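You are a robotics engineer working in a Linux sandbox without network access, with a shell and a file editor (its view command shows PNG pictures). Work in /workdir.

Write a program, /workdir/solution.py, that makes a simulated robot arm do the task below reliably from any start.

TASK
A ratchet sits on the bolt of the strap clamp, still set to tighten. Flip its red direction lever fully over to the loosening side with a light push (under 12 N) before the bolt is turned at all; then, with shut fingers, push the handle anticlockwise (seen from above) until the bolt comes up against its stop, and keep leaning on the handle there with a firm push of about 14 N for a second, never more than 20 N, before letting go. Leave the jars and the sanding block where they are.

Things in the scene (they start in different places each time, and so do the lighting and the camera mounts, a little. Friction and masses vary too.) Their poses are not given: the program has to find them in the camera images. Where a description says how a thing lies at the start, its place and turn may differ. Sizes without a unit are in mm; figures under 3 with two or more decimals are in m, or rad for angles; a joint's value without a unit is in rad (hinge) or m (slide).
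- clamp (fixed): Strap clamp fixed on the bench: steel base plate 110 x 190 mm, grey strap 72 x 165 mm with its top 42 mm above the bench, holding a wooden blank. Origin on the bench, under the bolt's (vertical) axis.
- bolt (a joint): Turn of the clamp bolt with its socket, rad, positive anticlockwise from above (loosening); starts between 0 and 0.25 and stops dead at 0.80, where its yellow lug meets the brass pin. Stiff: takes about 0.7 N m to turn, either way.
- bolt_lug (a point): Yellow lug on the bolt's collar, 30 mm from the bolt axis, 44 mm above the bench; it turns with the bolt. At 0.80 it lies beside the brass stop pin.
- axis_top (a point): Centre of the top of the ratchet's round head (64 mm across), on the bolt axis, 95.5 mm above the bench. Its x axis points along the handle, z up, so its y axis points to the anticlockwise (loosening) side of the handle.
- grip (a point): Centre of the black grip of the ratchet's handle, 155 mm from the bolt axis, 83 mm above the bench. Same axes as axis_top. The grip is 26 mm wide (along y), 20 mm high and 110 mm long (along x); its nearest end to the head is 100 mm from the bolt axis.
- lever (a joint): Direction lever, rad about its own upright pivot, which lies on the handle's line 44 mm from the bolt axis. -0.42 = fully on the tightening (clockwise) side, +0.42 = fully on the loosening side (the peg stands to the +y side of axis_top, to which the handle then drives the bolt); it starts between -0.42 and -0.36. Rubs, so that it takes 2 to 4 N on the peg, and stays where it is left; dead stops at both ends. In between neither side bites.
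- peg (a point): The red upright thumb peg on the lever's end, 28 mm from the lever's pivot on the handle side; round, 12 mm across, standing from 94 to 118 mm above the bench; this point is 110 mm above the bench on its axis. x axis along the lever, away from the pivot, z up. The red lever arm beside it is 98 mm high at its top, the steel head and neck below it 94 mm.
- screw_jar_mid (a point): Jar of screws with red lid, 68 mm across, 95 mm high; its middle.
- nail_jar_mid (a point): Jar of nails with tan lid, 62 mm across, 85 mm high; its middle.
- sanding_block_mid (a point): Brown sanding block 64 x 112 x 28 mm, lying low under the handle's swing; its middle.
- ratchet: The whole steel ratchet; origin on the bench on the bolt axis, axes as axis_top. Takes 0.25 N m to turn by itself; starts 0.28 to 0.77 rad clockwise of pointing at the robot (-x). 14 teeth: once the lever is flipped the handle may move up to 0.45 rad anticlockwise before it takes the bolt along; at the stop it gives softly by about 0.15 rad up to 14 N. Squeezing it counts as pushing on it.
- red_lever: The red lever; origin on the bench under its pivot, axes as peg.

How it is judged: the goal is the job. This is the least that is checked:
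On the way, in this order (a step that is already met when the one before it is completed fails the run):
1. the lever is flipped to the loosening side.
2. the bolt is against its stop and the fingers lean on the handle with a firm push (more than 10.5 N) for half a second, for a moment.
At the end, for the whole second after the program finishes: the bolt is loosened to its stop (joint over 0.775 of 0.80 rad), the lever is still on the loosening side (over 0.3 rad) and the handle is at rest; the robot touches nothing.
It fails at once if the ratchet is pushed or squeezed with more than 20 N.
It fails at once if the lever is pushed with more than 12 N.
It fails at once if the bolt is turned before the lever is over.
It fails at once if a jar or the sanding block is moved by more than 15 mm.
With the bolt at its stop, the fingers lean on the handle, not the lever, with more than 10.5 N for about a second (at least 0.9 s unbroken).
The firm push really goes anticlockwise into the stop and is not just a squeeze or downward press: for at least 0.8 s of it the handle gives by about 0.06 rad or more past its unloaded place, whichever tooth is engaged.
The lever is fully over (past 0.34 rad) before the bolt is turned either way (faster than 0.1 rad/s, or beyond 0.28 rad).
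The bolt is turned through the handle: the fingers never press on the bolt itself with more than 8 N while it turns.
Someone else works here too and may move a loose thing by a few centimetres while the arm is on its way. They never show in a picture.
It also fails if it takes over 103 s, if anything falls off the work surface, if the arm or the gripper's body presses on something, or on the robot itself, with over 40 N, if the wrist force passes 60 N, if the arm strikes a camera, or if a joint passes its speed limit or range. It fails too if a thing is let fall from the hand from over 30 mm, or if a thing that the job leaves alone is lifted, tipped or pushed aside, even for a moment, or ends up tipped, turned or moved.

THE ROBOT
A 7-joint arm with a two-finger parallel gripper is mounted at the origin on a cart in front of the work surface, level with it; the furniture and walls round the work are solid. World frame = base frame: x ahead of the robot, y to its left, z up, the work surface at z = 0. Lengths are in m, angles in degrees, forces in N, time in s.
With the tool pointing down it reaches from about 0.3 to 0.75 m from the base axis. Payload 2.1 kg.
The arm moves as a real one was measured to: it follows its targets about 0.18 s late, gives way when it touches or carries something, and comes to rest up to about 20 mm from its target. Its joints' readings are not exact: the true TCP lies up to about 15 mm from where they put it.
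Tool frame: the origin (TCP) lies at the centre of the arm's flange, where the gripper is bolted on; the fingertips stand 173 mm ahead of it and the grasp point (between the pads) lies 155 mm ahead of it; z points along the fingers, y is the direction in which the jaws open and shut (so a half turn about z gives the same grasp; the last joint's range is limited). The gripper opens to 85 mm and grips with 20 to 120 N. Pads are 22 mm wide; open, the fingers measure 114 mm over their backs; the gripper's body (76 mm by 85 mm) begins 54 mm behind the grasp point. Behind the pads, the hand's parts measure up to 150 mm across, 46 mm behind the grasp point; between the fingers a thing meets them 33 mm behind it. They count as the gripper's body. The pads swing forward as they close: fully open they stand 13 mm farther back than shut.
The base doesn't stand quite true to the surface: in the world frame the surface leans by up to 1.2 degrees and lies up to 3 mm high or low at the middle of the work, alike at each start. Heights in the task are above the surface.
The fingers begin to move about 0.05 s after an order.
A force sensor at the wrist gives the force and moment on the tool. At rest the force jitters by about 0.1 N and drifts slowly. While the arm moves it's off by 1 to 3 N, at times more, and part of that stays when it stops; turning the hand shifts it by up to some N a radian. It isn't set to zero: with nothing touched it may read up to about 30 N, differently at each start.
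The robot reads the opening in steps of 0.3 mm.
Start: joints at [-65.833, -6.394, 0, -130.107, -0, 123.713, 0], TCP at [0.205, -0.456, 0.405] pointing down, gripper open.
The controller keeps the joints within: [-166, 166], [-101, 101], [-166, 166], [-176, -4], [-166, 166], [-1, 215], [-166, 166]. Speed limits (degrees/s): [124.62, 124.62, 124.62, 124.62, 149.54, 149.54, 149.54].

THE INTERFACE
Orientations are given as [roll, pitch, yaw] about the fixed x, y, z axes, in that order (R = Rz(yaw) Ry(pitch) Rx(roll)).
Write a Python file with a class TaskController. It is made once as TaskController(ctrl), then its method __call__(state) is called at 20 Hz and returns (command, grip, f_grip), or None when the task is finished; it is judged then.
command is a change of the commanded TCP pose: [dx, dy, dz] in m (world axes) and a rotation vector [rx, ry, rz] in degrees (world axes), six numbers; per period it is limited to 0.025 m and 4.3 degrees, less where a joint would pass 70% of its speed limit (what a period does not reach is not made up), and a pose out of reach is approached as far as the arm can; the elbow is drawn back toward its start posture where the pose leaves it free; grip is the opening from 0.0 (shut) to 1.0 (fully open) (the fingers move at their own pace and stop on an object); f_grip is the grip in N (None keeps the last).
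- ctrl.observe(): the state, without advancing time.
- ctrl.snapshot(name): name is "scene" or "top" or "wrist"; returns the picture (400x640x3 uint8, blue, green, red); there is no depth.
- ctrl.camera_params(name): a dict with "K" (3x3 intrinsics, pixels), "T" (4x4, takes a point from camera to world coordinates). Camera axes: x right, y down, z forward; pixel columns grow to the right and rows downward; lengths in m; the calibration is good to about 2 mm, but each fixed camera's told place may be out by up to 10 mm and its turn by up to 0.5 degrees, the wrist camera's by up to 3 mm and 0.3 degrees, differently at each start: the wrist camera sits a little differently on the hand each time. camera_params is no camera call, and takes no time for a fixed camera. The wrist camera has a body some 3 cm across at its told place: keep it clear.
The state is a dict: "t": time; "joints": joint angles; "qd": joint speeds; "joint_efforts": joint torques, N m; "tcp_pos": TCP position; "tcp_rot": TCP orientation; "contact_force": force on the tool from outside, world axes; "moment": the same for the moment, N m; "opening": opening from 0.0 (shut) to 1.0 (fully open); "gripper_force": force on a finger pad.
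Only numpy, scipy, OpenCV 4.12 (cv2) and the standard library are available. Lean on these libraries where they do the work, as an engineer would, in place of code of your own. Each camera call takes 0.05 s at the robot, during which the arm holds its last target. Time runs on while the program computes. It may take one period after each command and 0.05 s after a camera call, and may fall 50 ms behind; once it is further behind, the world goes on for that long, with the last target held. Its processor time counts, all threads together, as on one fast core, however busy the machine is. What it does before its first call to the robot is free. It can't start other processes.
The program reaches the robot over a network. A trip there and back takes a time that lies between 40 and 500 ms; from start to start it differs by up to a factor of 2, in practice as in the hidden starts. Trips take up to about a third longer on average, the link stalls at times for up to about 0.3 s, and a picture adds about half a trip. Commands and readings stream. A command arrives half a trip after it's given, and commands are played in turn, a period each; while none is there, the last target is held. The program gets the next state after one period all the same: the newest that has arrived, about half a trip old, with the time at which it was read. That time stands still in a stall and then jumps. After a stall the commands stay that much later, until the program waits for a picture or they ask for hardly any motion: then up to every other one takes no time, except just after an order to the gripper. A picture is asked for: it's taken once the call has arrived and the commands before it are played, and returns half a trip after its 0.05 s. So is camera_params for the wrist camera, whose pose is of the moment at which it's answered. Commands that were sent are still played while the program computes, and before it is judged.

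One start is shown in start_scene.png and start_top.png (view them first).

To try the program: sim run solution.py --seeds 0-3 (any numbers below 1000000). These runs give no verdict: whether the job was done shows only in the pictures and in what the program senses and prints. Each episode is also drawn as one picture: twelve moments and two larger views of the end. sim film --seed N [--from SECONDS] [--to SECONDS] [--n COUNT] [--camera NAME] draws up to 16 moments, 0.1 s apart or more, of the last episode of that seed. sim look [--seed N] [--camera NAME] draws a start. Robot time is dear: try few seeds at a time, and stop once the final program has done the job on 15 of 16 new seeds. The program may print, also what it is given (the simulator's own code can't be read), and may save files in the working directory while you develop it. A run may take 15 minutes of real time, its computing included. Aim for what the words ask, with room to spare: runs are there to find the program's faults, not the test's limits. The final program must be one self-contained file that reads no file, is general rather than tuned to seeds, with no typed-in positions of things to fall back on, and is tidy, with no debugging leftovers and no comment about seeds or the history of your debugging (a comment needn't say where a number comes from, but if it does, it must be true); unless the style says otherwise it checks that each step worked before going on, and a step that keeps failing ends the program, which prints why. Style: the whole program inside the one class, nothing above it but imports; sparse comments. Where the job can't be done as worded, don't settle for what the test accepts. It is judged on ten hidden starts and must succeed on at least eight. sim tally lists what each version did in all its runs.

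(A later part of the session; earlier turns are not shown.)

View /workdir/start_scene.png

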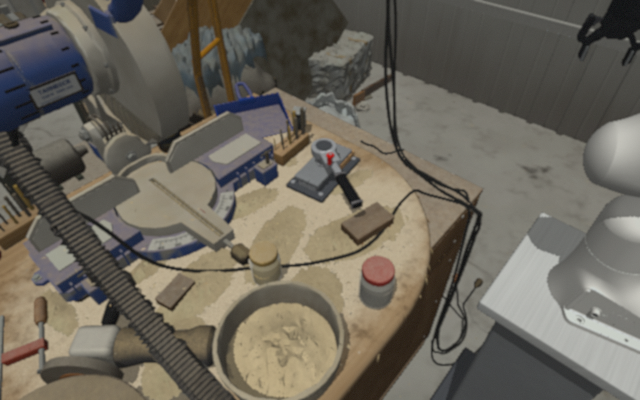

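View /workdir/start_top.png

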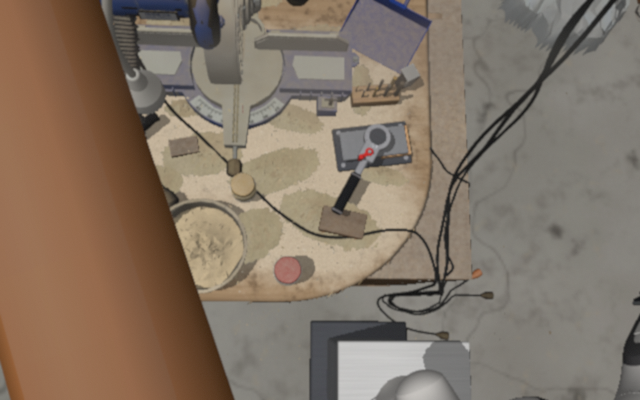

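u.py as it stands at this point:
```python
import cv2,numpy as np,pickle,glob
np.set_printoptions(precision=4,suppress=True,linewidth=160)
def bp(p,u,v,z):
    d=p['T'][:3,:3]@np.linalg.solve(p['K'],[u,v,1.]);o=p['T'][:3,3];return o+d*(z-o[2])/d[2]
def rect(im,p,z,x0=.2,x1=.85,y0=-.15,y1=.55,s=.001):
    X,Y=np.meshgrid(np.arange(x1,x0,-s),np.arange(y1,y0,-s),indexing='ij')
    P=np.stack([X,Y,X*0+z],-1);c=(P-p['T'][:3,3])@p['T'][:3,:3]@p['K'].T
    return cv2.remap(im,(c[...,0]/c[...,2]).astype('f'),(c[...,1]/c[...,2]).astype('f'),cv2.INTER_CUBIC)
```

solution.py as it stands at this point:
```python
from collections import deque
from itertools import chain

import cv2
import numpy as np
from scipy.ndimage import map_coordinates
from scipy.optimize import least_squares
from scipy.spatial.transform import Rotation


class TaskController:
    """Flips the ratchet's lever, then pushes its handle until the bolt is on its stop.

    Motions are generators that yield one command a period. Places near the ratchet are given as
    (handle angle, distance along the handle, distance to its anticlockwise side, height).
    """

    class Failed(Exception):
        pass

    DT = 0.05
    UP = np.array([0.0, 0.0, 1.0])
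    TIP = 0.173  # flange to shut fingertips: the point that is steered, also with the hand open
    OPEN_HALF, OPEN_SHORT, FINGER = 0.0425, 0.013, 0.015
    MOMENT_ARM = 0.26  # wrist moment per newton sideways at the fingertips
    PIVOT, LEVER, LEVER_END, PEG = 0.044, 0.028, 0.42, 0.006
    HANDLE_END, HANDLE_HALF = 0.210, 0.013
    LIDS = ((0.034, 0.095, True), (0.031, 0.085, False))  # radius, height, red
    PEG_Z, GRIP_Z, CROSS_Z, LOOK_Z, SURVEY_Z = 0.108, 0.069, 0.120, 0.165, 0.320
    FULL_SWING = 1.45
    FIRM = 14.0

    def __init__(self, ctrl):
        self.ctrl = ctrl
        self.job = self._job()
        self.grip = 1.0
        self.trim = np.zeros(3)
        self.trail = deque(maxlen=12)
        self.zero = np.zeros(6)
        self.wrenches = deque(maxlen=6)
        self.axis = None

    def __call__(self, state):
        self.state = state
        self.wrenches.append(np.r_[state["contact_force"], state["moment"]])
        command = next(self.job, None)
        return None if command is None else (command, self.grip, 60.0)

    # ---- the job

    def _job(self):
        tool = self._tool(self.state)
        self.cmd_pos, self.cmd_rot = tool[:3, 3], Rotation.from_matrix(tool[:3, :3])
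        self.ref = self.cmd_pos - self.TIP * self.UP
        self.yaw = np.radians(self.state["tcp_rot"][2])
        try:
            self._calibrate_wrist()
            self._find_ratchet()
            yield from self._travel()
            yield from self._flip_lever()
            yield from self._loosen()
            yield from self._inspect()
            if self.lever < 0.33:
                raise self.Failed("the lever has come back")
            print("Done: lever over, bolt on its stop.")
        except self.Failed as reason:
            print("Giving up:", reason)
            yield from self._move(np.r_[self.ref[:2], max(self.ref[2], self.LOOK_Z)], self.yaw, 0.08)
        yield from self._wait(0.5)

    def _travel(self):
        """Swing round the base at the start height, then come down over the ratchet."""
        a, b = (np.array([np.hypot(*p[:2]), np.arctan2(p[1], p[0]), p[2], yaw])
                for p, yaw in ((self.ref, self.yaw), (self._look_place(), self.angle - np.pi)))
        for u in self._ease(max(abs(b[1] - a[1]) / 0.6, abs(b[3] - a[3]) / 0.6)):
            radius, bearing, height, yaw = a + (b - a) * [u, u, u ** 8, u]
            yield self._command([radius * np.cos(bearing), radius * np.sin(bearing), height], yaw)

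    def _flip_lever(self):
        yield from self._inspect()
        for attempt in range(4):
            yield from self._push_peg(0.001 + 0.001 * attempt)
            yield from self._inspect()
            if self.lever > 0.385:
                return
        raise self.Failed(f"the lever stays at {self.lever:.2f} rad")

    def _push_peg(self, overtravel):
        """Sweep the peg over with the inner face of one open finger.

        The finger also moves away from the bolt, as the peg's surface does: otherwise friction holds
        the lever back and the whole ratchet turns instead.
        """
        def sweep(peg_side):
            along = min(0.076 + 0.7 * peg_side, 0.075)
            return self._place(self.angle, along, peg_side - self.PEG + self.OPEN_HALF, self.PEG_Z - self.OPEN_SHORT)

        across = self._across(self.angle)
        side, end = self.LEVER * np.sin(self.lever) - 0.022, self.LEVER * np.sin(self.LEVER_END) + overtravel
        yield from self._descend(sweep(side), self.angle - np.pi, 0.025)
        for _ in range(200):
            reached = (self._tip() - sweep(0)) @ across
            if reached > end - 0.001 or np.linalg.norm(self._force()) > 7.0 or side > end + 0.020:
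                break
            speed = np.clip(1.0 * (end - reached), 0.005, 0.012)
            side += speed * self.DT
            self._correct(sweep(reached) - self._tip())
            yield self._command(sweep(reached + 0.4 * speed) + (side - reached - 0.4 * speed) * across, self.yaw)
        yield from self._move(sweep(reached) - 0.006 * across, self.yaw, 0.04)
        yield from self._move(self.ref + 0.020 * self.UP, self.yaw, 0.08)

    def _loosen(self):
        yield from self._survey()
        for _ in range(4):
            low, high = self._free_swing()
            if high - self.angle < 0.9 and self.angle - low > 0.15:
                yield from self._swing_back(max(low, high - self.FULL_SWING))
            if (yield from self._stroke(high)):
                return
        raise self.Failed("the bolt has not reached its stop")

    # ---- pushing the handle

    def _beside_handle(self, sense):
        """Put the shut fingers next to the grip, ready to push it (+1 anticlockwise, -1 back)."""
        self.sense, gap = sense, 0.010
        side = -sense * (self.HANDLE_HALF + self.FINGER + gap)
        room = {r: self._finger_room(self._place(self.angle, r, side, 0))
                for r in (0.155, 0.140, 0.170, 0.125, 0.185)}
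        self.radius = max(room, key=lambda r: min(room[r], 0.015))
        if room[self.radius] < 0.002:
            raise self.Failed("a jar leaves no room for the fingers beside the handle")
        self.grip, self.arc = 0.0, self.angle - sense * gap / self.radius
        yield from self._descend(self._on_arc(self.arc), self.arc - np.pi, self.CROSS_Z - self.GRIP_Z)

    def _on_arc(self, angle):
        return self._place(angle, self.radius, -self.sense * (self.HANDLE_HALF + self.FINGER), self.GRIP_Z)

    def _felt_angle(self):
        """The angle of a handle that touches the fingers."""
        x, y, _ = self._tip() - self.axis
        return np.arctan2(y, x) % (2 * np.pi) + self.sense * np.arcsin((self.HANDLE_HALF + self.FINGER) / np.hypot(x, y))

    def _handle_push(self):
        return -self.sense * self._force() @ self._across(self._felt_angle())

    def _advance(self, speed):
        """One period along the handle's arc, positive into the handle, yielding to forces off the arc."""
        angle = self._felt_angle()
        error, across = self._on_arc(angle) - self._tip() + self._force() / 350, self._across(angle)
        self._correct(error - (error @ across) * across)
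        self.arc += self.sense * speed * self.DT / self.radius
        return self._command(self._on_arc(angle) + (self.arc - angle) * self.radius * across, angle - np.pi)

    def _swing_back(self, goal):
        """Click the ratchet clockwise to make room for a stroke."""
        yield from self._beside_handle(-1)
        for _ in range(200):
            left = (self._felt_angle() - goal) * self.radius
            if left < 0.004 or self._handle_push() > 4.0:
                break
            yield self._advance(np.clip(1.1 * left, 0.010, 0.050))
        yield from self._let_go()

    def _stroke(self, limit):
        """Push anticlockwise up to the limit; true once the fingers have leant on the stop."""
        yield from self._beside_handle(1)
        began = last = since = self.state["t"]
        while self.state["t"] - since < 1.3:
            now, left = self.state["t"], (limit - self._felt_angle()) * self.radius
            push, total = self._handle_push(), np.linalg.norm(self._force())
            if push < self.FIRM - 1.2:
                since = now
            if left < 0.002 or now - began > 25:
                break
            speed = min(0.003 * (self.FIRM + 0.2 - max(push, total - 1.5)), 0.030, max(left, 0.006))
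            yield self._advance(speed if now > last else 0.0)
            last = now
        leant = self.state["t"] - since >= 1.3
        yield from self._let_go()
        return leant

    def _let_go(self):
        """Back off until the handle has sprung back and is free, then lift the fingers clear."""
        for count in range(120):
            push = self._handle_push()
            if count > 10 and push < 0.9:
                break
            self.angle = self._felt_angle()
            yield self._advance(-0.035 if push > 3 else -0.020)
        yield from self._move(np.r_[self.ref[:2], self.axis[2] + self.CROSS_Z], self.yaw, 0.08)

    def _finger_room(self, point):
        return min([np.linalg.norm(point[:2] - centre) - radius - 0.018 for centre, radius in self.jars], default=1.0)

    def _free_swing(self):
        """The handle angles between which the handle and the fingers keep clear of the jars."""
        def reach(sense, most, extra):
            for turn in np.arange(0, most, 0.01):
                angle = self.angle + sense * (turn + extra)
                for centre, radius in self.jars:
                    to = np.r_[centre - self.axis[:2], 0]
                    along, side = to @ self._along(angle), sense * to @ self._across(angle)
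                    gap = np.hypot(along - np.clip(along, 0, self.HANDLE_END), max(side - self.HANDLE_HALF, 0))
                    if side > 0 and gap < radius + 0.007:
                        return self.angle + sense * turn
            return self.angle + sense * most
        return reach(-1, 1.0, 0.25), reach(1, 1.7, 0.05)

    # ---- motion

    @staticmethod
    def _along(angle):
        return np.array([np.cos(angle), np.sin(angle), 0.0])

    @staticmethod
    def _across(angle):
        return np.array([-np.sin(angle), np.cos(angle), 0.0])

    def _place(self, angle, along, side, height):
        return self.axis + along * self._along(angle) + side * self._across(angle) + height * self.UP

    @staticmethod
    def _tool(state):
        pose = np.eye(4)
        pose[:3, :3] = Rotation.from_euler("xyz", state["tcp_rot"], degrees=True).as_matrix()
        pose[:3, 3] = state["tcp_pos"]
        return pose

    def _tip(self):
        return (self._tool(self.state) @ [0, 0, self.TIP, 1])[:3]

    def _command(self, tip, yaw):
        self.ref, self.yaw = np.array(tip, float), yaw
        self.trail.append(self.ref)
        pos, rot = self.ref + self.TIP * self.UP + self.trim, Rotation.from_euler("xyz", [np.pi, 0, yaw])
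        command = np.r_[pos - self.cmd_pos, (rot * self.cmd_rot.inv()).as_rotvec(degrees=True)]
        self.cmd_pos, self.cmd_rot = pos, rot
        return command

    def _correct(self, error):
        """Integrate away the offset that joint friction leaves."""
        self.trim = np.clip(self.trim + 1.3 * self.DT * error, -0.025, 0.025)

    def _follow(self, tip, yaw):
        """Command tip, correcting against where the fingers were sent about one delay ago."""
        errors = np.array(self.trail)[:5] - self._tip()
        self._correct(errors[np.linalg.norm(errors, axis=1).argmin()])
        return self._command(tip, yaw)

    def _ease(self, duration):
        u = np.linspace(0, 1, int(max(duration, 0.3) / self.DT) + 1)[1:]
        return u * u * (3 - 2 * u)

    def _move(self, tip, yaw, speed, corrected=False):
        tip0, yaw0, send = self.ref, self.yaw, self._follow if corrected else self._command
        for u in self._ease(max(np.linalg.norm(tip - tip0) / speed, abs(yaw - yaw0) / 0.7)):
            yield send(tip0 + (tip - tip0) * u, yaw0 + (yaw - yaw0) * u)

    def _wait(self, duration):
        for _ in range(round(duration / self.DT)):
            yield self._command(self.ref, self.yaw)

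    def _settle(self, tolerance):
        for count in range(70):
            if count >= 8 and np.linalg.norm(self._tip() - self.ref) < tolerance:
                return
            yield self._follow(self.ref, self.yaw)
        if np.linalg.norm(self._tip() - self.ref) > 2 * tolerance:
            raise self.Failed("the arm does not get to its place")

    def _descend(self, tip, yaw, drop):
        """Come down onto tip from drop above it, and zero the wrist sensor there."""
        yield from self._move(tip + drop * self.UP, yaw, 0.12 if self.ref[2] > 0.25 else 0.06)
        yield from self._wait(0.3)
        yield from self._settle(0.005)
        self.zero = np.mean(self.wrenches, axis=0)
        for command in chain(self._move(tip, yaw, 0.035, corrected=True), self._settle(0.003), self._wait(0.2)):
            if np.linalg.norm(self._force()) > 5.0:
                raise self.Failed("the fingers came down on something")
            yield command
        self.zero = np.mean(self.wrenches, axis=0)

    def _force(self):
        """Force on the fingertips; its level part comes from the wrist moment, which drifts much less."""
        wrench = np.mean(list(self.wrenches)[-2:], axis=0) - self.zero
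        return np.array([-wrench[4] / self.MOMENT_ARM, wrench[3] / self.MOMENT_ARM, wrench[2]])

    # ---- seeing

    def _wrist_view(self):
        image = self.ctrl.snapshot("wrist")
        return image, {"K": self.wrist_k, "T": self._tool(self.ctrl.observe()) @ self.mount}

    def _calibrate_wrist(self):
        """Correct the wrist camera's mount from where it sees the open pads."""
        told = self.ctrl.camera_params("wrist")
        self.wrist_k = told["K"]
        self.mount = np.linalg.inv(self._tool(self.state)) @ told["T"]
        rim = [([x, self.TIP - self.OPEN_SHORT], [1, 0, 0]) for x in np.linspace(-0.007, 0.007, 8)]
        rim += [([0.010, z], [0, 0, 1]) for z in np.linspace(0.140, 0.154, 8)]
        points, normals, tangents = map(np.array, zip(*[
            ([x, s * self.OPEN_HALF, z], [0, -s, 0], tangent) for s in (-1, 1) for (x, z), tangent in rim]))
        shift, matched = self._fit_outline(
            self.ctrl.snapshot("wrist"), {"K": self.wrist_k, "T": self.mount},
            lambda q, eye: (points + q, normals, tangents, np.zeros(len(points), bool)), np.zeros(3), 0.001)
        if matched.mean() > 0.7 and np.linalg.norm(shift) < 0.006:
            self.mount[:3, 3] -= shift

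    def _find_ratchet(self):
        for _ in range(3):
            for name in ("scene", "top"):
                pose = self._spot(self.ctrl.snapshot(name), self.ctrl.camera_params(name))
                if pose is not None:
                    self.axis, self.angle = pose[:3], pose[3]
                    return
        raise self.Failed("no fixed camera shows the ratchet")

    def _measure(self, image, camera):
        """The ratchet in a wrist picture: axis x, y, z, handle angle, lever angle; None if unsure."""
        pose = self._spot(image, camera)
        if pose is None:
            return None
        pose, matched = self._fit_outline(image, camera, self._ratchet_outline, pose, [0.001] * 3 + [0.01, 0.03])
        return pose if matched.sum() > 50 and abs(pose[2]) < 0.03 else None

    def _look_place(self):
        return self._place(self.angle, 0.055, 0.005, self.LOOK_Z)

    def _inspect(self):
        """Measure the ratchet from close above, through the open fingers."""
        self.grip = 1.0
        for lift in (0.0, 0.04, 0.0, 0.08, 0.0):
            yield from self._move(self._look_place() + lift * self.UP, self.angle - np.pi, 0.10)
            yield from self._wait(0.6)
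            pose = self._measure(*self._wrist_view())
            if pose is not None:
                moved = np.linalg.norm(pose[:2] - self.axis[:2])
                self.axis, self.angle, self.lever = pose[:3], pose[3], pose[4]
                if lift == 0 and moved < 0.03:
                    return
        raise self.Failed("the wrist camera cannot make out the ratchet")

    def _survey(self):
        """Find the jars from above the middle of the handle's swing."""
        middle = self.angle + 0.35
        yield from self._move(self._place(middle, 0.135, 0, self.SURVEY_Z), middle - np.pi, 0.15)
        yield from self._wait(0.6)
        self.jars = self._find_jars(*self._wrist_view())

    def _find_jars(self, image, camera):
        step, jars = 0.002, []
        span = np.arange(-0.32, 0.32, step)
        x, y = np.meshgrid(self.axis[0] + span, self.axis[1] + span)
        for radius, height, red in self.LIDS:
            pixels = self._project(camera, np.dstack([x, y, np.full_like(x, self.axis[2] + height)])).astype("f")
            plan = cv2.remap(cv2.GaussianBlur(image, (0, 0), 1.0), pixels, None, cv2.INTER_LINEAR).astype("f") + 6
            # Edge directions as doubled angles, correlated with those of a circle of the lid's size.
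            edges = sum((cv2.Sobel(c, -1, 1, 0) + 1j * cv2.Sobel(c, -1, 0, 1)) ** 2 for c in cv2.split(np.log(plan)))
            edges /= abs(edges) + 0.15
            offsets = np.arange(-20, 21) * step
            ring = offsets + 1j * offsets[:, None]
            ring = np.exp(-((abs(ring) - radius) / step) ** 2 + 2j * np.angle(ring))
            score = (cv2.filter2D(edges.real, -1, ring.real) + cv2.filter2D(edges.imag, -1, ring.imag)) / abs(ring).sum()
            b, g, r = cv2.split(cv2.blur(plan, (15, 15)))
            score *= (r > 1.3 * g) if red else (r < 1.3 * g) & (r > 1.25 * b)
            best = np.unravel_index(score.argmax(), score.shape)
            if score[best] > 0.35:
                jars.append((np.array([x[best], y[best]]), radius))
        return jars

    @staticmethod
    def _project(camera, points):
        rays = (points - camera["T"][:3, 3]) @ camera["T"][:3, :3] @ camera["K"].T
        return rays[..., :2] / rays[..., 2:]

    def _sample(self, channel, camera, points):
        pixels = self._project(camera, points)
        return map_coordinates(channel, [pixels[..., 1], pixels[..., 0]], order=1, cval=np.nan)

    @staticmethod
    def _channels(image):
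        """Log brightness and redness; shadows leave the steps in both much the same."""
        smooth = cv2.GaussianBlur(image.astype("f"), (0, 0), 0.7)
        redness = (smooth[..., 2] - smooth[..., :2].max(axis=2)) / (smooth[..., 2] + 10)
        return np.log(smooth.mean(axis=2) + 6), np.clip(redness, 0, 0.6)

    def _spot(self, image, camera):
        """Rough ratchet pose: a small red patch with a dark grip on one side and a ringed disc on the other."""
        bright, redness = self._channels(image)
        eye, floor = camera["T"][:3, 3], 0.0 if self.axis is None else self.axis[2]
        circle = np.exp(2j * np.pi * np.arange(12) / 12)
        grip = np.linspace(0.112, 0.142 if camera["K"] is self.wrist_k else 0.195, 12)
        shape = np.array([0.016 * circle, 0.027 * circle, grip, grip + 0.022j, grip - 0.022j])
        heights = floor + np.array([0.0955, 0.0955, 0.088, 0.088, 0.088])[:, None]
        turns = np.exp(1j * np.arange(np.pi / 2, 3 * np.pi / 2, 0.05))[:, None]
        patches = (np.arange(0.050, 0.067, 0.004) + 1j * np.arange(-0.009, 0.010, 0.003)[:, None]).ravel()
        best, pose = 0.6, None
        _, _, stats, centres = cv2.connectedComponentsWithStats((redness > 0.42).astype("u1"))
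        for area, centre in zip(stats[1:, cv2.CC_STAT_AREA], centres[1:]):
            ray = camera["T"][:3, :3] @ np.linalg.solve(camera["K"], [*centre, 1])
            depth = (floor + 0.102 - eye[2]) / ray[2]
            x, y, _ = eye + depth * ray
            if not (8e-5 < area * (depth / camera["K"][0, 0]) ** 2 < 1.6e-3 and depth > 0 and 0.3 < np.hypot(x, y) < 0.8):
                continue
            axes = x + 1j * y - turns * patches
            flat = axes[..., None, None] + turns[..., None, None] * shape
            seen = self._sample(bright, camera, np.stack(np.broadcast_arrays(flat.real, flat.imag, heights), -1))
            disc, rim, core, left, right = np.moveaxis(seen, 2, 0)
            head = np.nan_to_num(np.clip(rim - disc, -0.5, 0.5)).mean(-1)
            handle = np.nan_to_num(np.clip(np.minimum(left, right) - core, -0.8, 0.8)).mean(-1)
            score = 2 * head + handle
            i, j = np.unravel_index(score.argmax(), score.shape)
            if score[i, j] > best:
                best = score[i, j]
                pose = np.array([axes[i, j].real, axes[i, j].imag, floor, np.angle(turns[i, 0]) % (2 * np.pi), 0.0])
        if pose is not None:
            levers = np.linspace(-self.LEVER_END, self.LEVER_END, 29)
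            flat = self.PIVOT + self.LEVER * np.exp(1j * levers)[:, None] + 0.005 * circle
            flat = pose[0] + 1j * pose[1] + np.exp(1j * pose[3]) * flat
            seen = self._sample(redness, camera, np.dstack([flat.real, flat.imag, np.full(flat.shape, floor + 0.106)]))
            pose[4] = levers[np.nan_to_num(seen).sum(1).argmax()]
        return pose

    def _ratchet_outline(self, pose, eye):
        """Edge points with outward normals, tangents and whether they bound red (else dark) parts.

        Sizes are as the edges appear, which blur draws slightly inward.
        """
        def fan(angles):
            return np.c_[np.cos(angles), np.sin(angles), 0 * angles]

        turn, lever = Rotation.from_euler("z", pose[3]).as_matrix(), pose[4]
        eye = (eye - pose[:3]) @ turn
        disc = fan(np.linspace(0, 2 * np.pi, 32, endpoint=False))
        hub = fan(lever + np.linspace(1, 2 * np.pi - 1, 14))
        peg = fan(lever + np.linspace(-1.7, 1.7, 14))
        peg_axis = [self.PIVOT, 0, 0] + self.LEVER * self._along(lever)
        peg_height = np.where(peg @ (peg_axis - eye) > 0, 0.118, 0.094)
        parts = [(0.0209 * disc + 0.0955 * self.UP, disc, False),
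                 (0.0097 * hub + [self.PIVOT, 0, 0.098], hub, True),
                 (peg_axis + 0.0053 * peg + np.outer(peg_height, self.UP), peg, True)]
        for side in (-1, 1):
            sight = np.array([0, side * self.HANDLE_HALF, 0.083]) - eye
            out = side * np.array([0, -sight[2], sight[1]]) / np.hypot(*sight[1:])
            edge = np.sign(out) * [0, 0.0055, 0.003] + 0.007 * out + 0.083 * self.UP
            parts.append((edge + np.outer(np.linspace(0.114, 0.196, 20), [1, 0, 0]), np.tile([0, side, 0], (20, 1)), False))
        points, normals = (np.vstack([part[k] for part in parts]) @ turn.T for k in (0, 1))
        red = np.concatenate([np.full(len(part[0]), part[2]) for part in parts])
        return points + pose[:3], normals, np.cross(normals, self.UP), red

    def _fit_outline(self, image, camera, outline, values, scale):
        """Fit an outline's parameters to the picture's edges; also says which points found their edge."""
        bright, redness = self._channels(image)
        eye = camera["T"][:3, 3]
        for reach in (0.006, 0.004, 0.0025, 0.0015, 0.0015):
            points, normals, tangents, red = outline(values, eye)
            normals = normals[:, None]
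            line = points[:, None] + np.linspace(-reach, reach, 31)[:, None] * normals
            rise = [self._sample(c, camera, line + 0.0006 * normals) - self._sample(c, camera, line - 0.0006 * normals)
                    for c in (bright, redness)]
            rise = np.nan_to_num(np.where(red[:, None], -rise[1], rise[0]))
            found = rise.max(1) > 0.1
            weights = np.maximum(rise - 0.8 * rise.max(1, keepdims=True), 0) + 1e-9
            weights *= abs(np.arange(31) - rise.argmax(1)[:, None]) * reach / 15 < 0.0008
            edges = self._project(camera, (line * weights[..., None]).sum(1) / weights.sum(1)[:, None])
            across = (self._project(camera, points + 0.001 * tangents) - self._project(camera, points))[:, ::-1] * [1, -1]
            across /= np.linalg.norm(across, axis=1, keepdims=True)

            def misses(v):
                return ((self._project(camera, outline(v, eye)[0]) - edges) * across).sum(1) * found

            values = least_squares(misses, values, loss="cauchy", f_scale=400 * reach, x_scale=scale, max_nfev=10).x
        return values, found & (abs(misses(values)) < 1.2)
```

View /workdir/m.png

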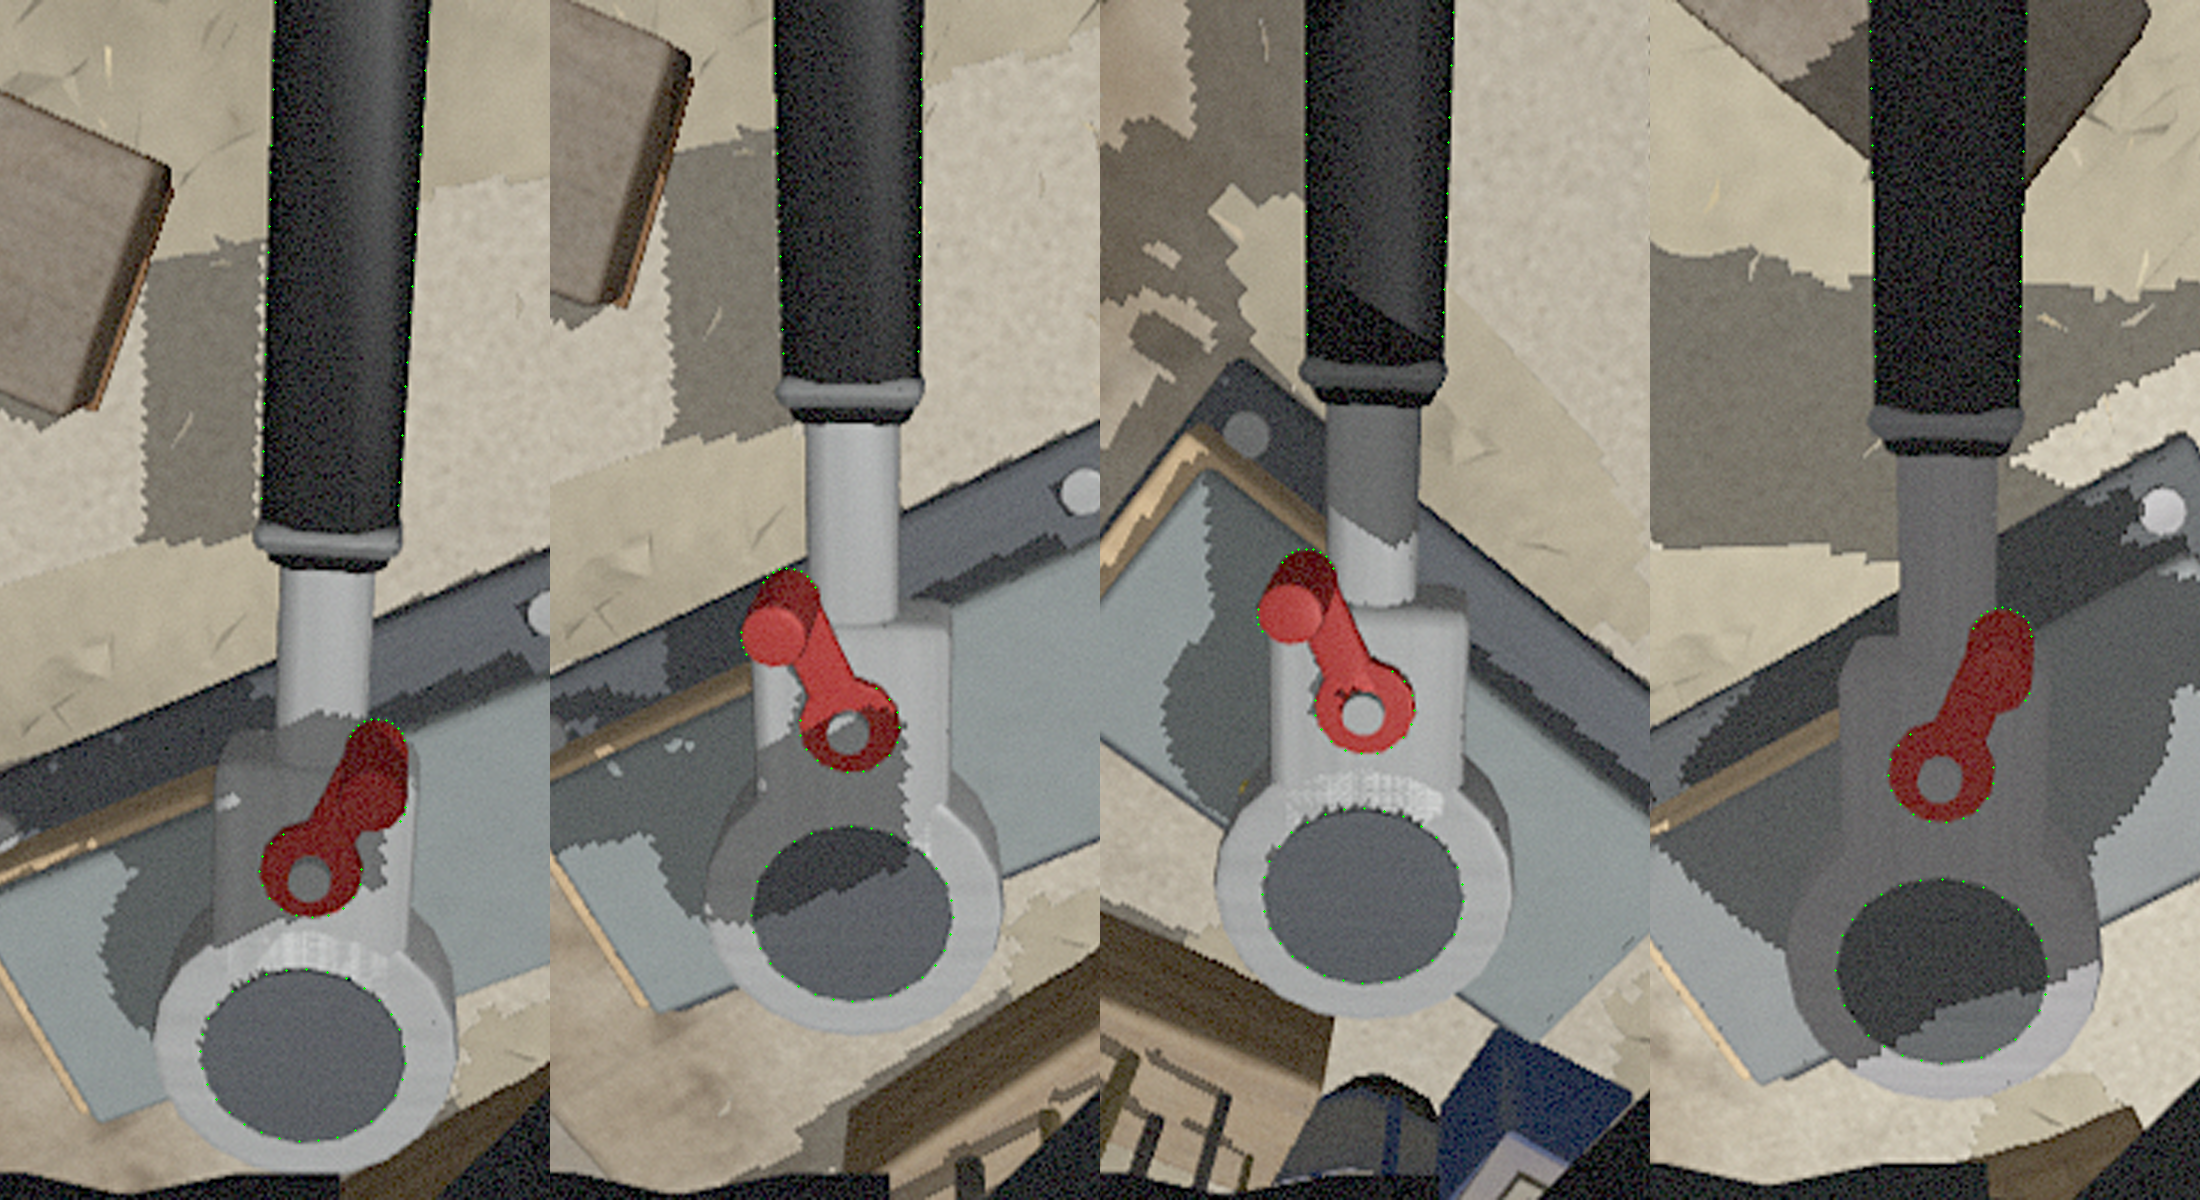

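```bash
cd /workdir; cat > jar.py <<'E'
from u import *
import sys
src=open('solution.py').read().replace("            if score[best] > ","            self.dbg.append((round(float(score[best]),2),x[best],y[best],height,radius,np.round([b[best],g[best],r[best]])))\n            if score[best] > ")
ns={};exec(src,ns);c=ns['TaskController'](None)
V=[]
for f in sorted(glob.glob('d/r_*'),key=__import__('os').path.getmtime):
    log,pics=pickle.load(open(f,'rb'));V+=[(f,p[1],p[2],p[3][:3]) for p in pics if p[0]=='j']
log,pics=pickle.load(open('d/p1_0.1187.pk','rb'));V=[('p1',p[1],p[2],np.array([.532,.236,.007])) for p in pics[2:4]]+V
V=V[int(sys.argv[1]):]
out=[]
for f,im,cam,ax in V:
    c.axis=ax;c.dbg=[];J=c._find_jars(im,cam);b=(255*(im/255.)**.7).astype('u1');print(f,[(d[0],d[5]) for d in c.dbg])
    for s,x,y,h,r,col in c.dbg:
        t=np.linspace(0,6.28,30);uv=c._project(cam,np.c_[x+r*np.cos(t),y+r*np.sin(t),0*t+h+ax[2]]).astype(int)
        cv2.polylines(b,[uv],True,(0,255,0) if any(k[1]==r for k in J) else (255,0,0));cv2.putText(b,str(s),tuple(map(int,uv[0])),0,.6,(0,255,255),2)
    cv2.putText(b,f[4:10],(5,390),0,.6,(255,255,255),2);out.append(b)
out+=[out[0]*0]*(-len(out)%3)
cv2.imwrite('m.png',np.vstack([np.hstack(out[i:i+3]) for i in range(0,len(out),3)]))
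E
python3 jar.py 0
```

View /workdir/m.png

```text
p1 [(0.53, array([ 71.,  81., 120.], dtype=float32)), (0.52, array([ 82., 110., 127.], dtype=float32))]
p1 [(0.12, array([51., 53., 69.], dtype=float32)), (0.53, array([ 94., 125., 144.], dtype=float32))]
d/r_0.1008.pk [(0.59, array([ 75.,  81., 117.], dtype=float32)), (0.45, array([ 83., 107., 118.], dtype=float32))]
d/r_0.1057.pk [(0.32, array([43., 47., 66.], dtype=float32)), (0.39, array([ 93., 108., 117.], dtype=float32))]
d/r_0.0949.pk [(0.12, array([53., 54., 74.], dtype=float32)), (0.4, array([ 85.,  99., 108.], dtype=float32))]
```

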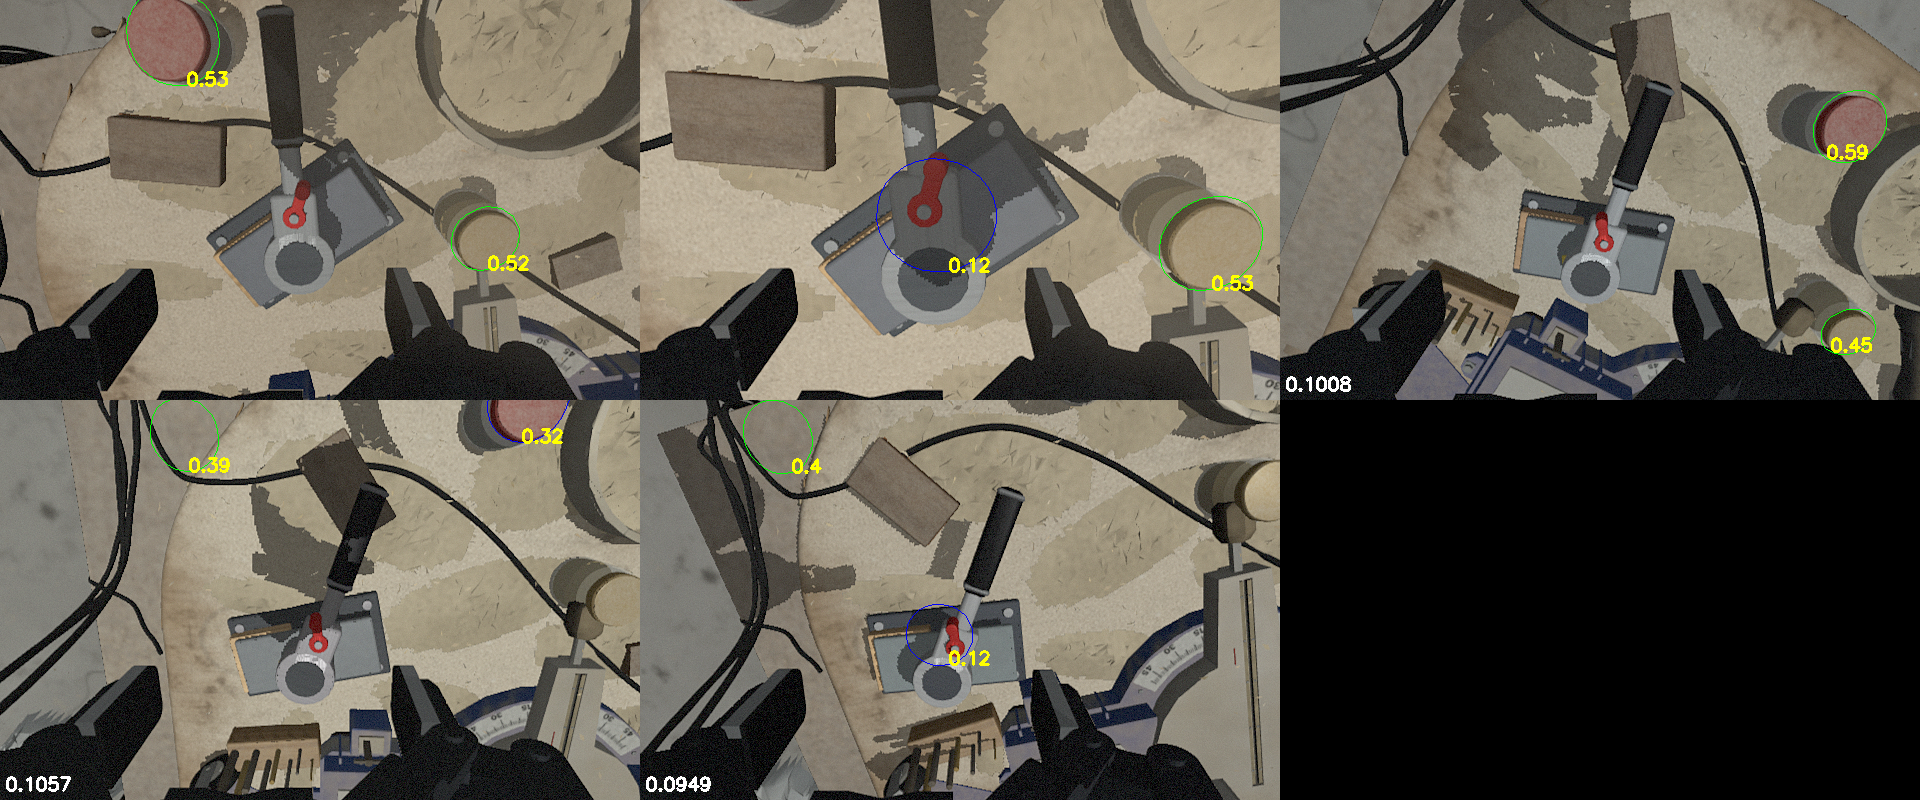

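```bash
cd /workdir; cat > jar2.py <<'E'
from u import *
from solution import TaskController as C
c=C(None);V=[]
for f in sorted(glob.glob('d/r_*'),key=__import__('os').path.getmtime):
    log,pics=pickle.load(open(f,'rb'));V+=[(f,p[1],p[2],p[3][:3]) for p in pics if p[0]=='j']
log,pics=pickle.load(open('d/p1_0.1187.pk','rb'));V=[('p1',p[1],p[2],np.array([.532,.236,.007])) for p in pics[2:4]]+V
def sc(im,cam,ax,radius,height,red,eps,w):
    step=.0015;span=np.arange(-.3,.3,step);x,y=np.meshgrid(ax[0]+span,ax[1]+span)
    px=c._project(cam,np.dstack([x,y,np.full_like(x,ax[2]+height)])).astype('f')
    plan=cv2.remap(cv2.GaussianBlur(im.astype('f'),(0,0),1.),px,None,cv2.INTER_LINEAR,borderValue=(np.nan,)*3)+6
    b,g,r=cv2.split(np.log(plan))
    e=np.nan_to_num(sum((cv2.Sobel(k,-1,1,0)+1j*cv2.Sobel(k,-1,0,1))**2 for k in (g,w*(r-b),w*(r-g))));e/=abs(e)+eps
    o=np.arange(-27,28)*step;ring=o+1j*o[:,None];ring=np.exp(-((abs(ring)-radius)/step)**2+2j*np.angle(ring))
    s=(cv2.filter2D(e.real,-1,ring.real)+cv2.filter2D(e.imag,-1,ring.imag))/abs(ring).sum()
    b,g,r=cv2.split(cv2.blur(np.nan_to_num(plan),(19,19)));s*=(r>1.3*g) if red else (r<1.3*g)&(r>1.25*b)
    k=np.unravel_index(s.argmax(),s.shape);t=s[k];s[np.hypot(x-x[k],y-y[k])<.04]=0
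    return '%.2f/%.2f'%(t,s.max())
for red,h,R in((1,.095,(.034,.033,.032,.031,.030)),(0,.085,(.031,.030,.029,.028,.027))):
  for r in R: print(red,r,[sc(im,cam,ax,r,h,red,.05,2) for f,im,cam,ax in V])
for eps in(.01,.03,.1):
  for w in(0,1,2,3): print(eps,w,[sc(im,cam,ax,.029,.085,0,eps,w) for f,im,cam,ax in V])
E
python3 jar2.py
```

```text
1 0.034 ['0.57/0.07', '0.13/-0.00', '0.67/0.10', '0.42/0.16', '0.11/-0.00']
1 0.033 ['0.57/0.06', '0.12/0.00', '0.79/0.11', '0.45/0.18', '0.12/-0.00']
1 0.032 ['0.66/0.04', '0.10/0.00', '0.86/0.11', '0.46/0.18', '0.13/0.00']
1 0.031 ['0.73/0.06', '0.12/-0.00', '0.84/0.10', '0.47/0.18', '0.11/0.00']
1 0.03 ['0.76/0.07', '0.13/-0.00', '0.90/0.12', '0.47/0.16', '0.13/0.00']
0 0.031 ['0.62/0.42', '0.60/0.38', '0.45/0.44', '0.37/0.36', '0.40/0.39']
0 0.03 ['0.72/0.44', '0.67/0.40', '0.49/0.40', '0.39/0.36', '0.41/0.38']
0 0.029 ['0.78/0.51', '0.74/0.40', '0.53/0.36', '0.39/0.37', '0.40/0.37']
0 0.028 ['0.81/0.52', '0.78/0.41', '0.57/0.36', '0.40/0.39', '0.38/0.37']
0 0.027 ['0.80/0.48', '0.75/0.42', '0.56/0.38', '0.47/0.42', '0.46/0.38']
0.01 0 ['0.70/0.53', '0.65/0.43', '0.51/0.38', '0.42/0.39', '0.39/0.38']
0.01 1 ['0.77/0.53', '0.75/0.44', '0.52/0.38', '0.42/0.38', '0.41/0.39']
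0.01 2 ['0.83/0.53', '0.78/0.43', '0.53/0.38', '0.40/0.39', '0.42/0.41']
0.01 3 ['0.84/0.52', '0.80/0.42', '0.54/0.40', '0.40/0.40', '0.44/0.43']
0.03 0 ['0.66/0.52', '0.61/0.41', '0.52/0.36', '0.41/0.37', '0.37/0.37']
0.03 1 ['0.73/0.52', '0.71/0.42', '0.52/0.36', '0.41/0.37', '0.39/0.38']
0.03 2 ['0.80/0.52', '0.76/0.41', '0.53/0.37', '0.39/0.38', '0.41/0.39']
0.03 3 ['0.82/0.51', '0.78/0.40', '0.53/0.39', '0.39/0.38', '0.42/0.42']
0.1 0 ['0.59/0.50', '0.53/0.38', '0.51/0.33', '0.38/0.36', '0.35/0.35']
0.1 1 ['0.65/0.50', '0.63/0.39', '0.52/0.34', '0.39/0.36', '0.37/0.36']
0.1 2 ['0.74/0.50', '0.70/0.39', '0.52/0.34', '0.39/0.36', '0.39/0.36']
0.1 3 ['0.78/0.50', '0.74/0.38', '0.53/0.37', '0.38/0.36', '0.40/0.38']
```

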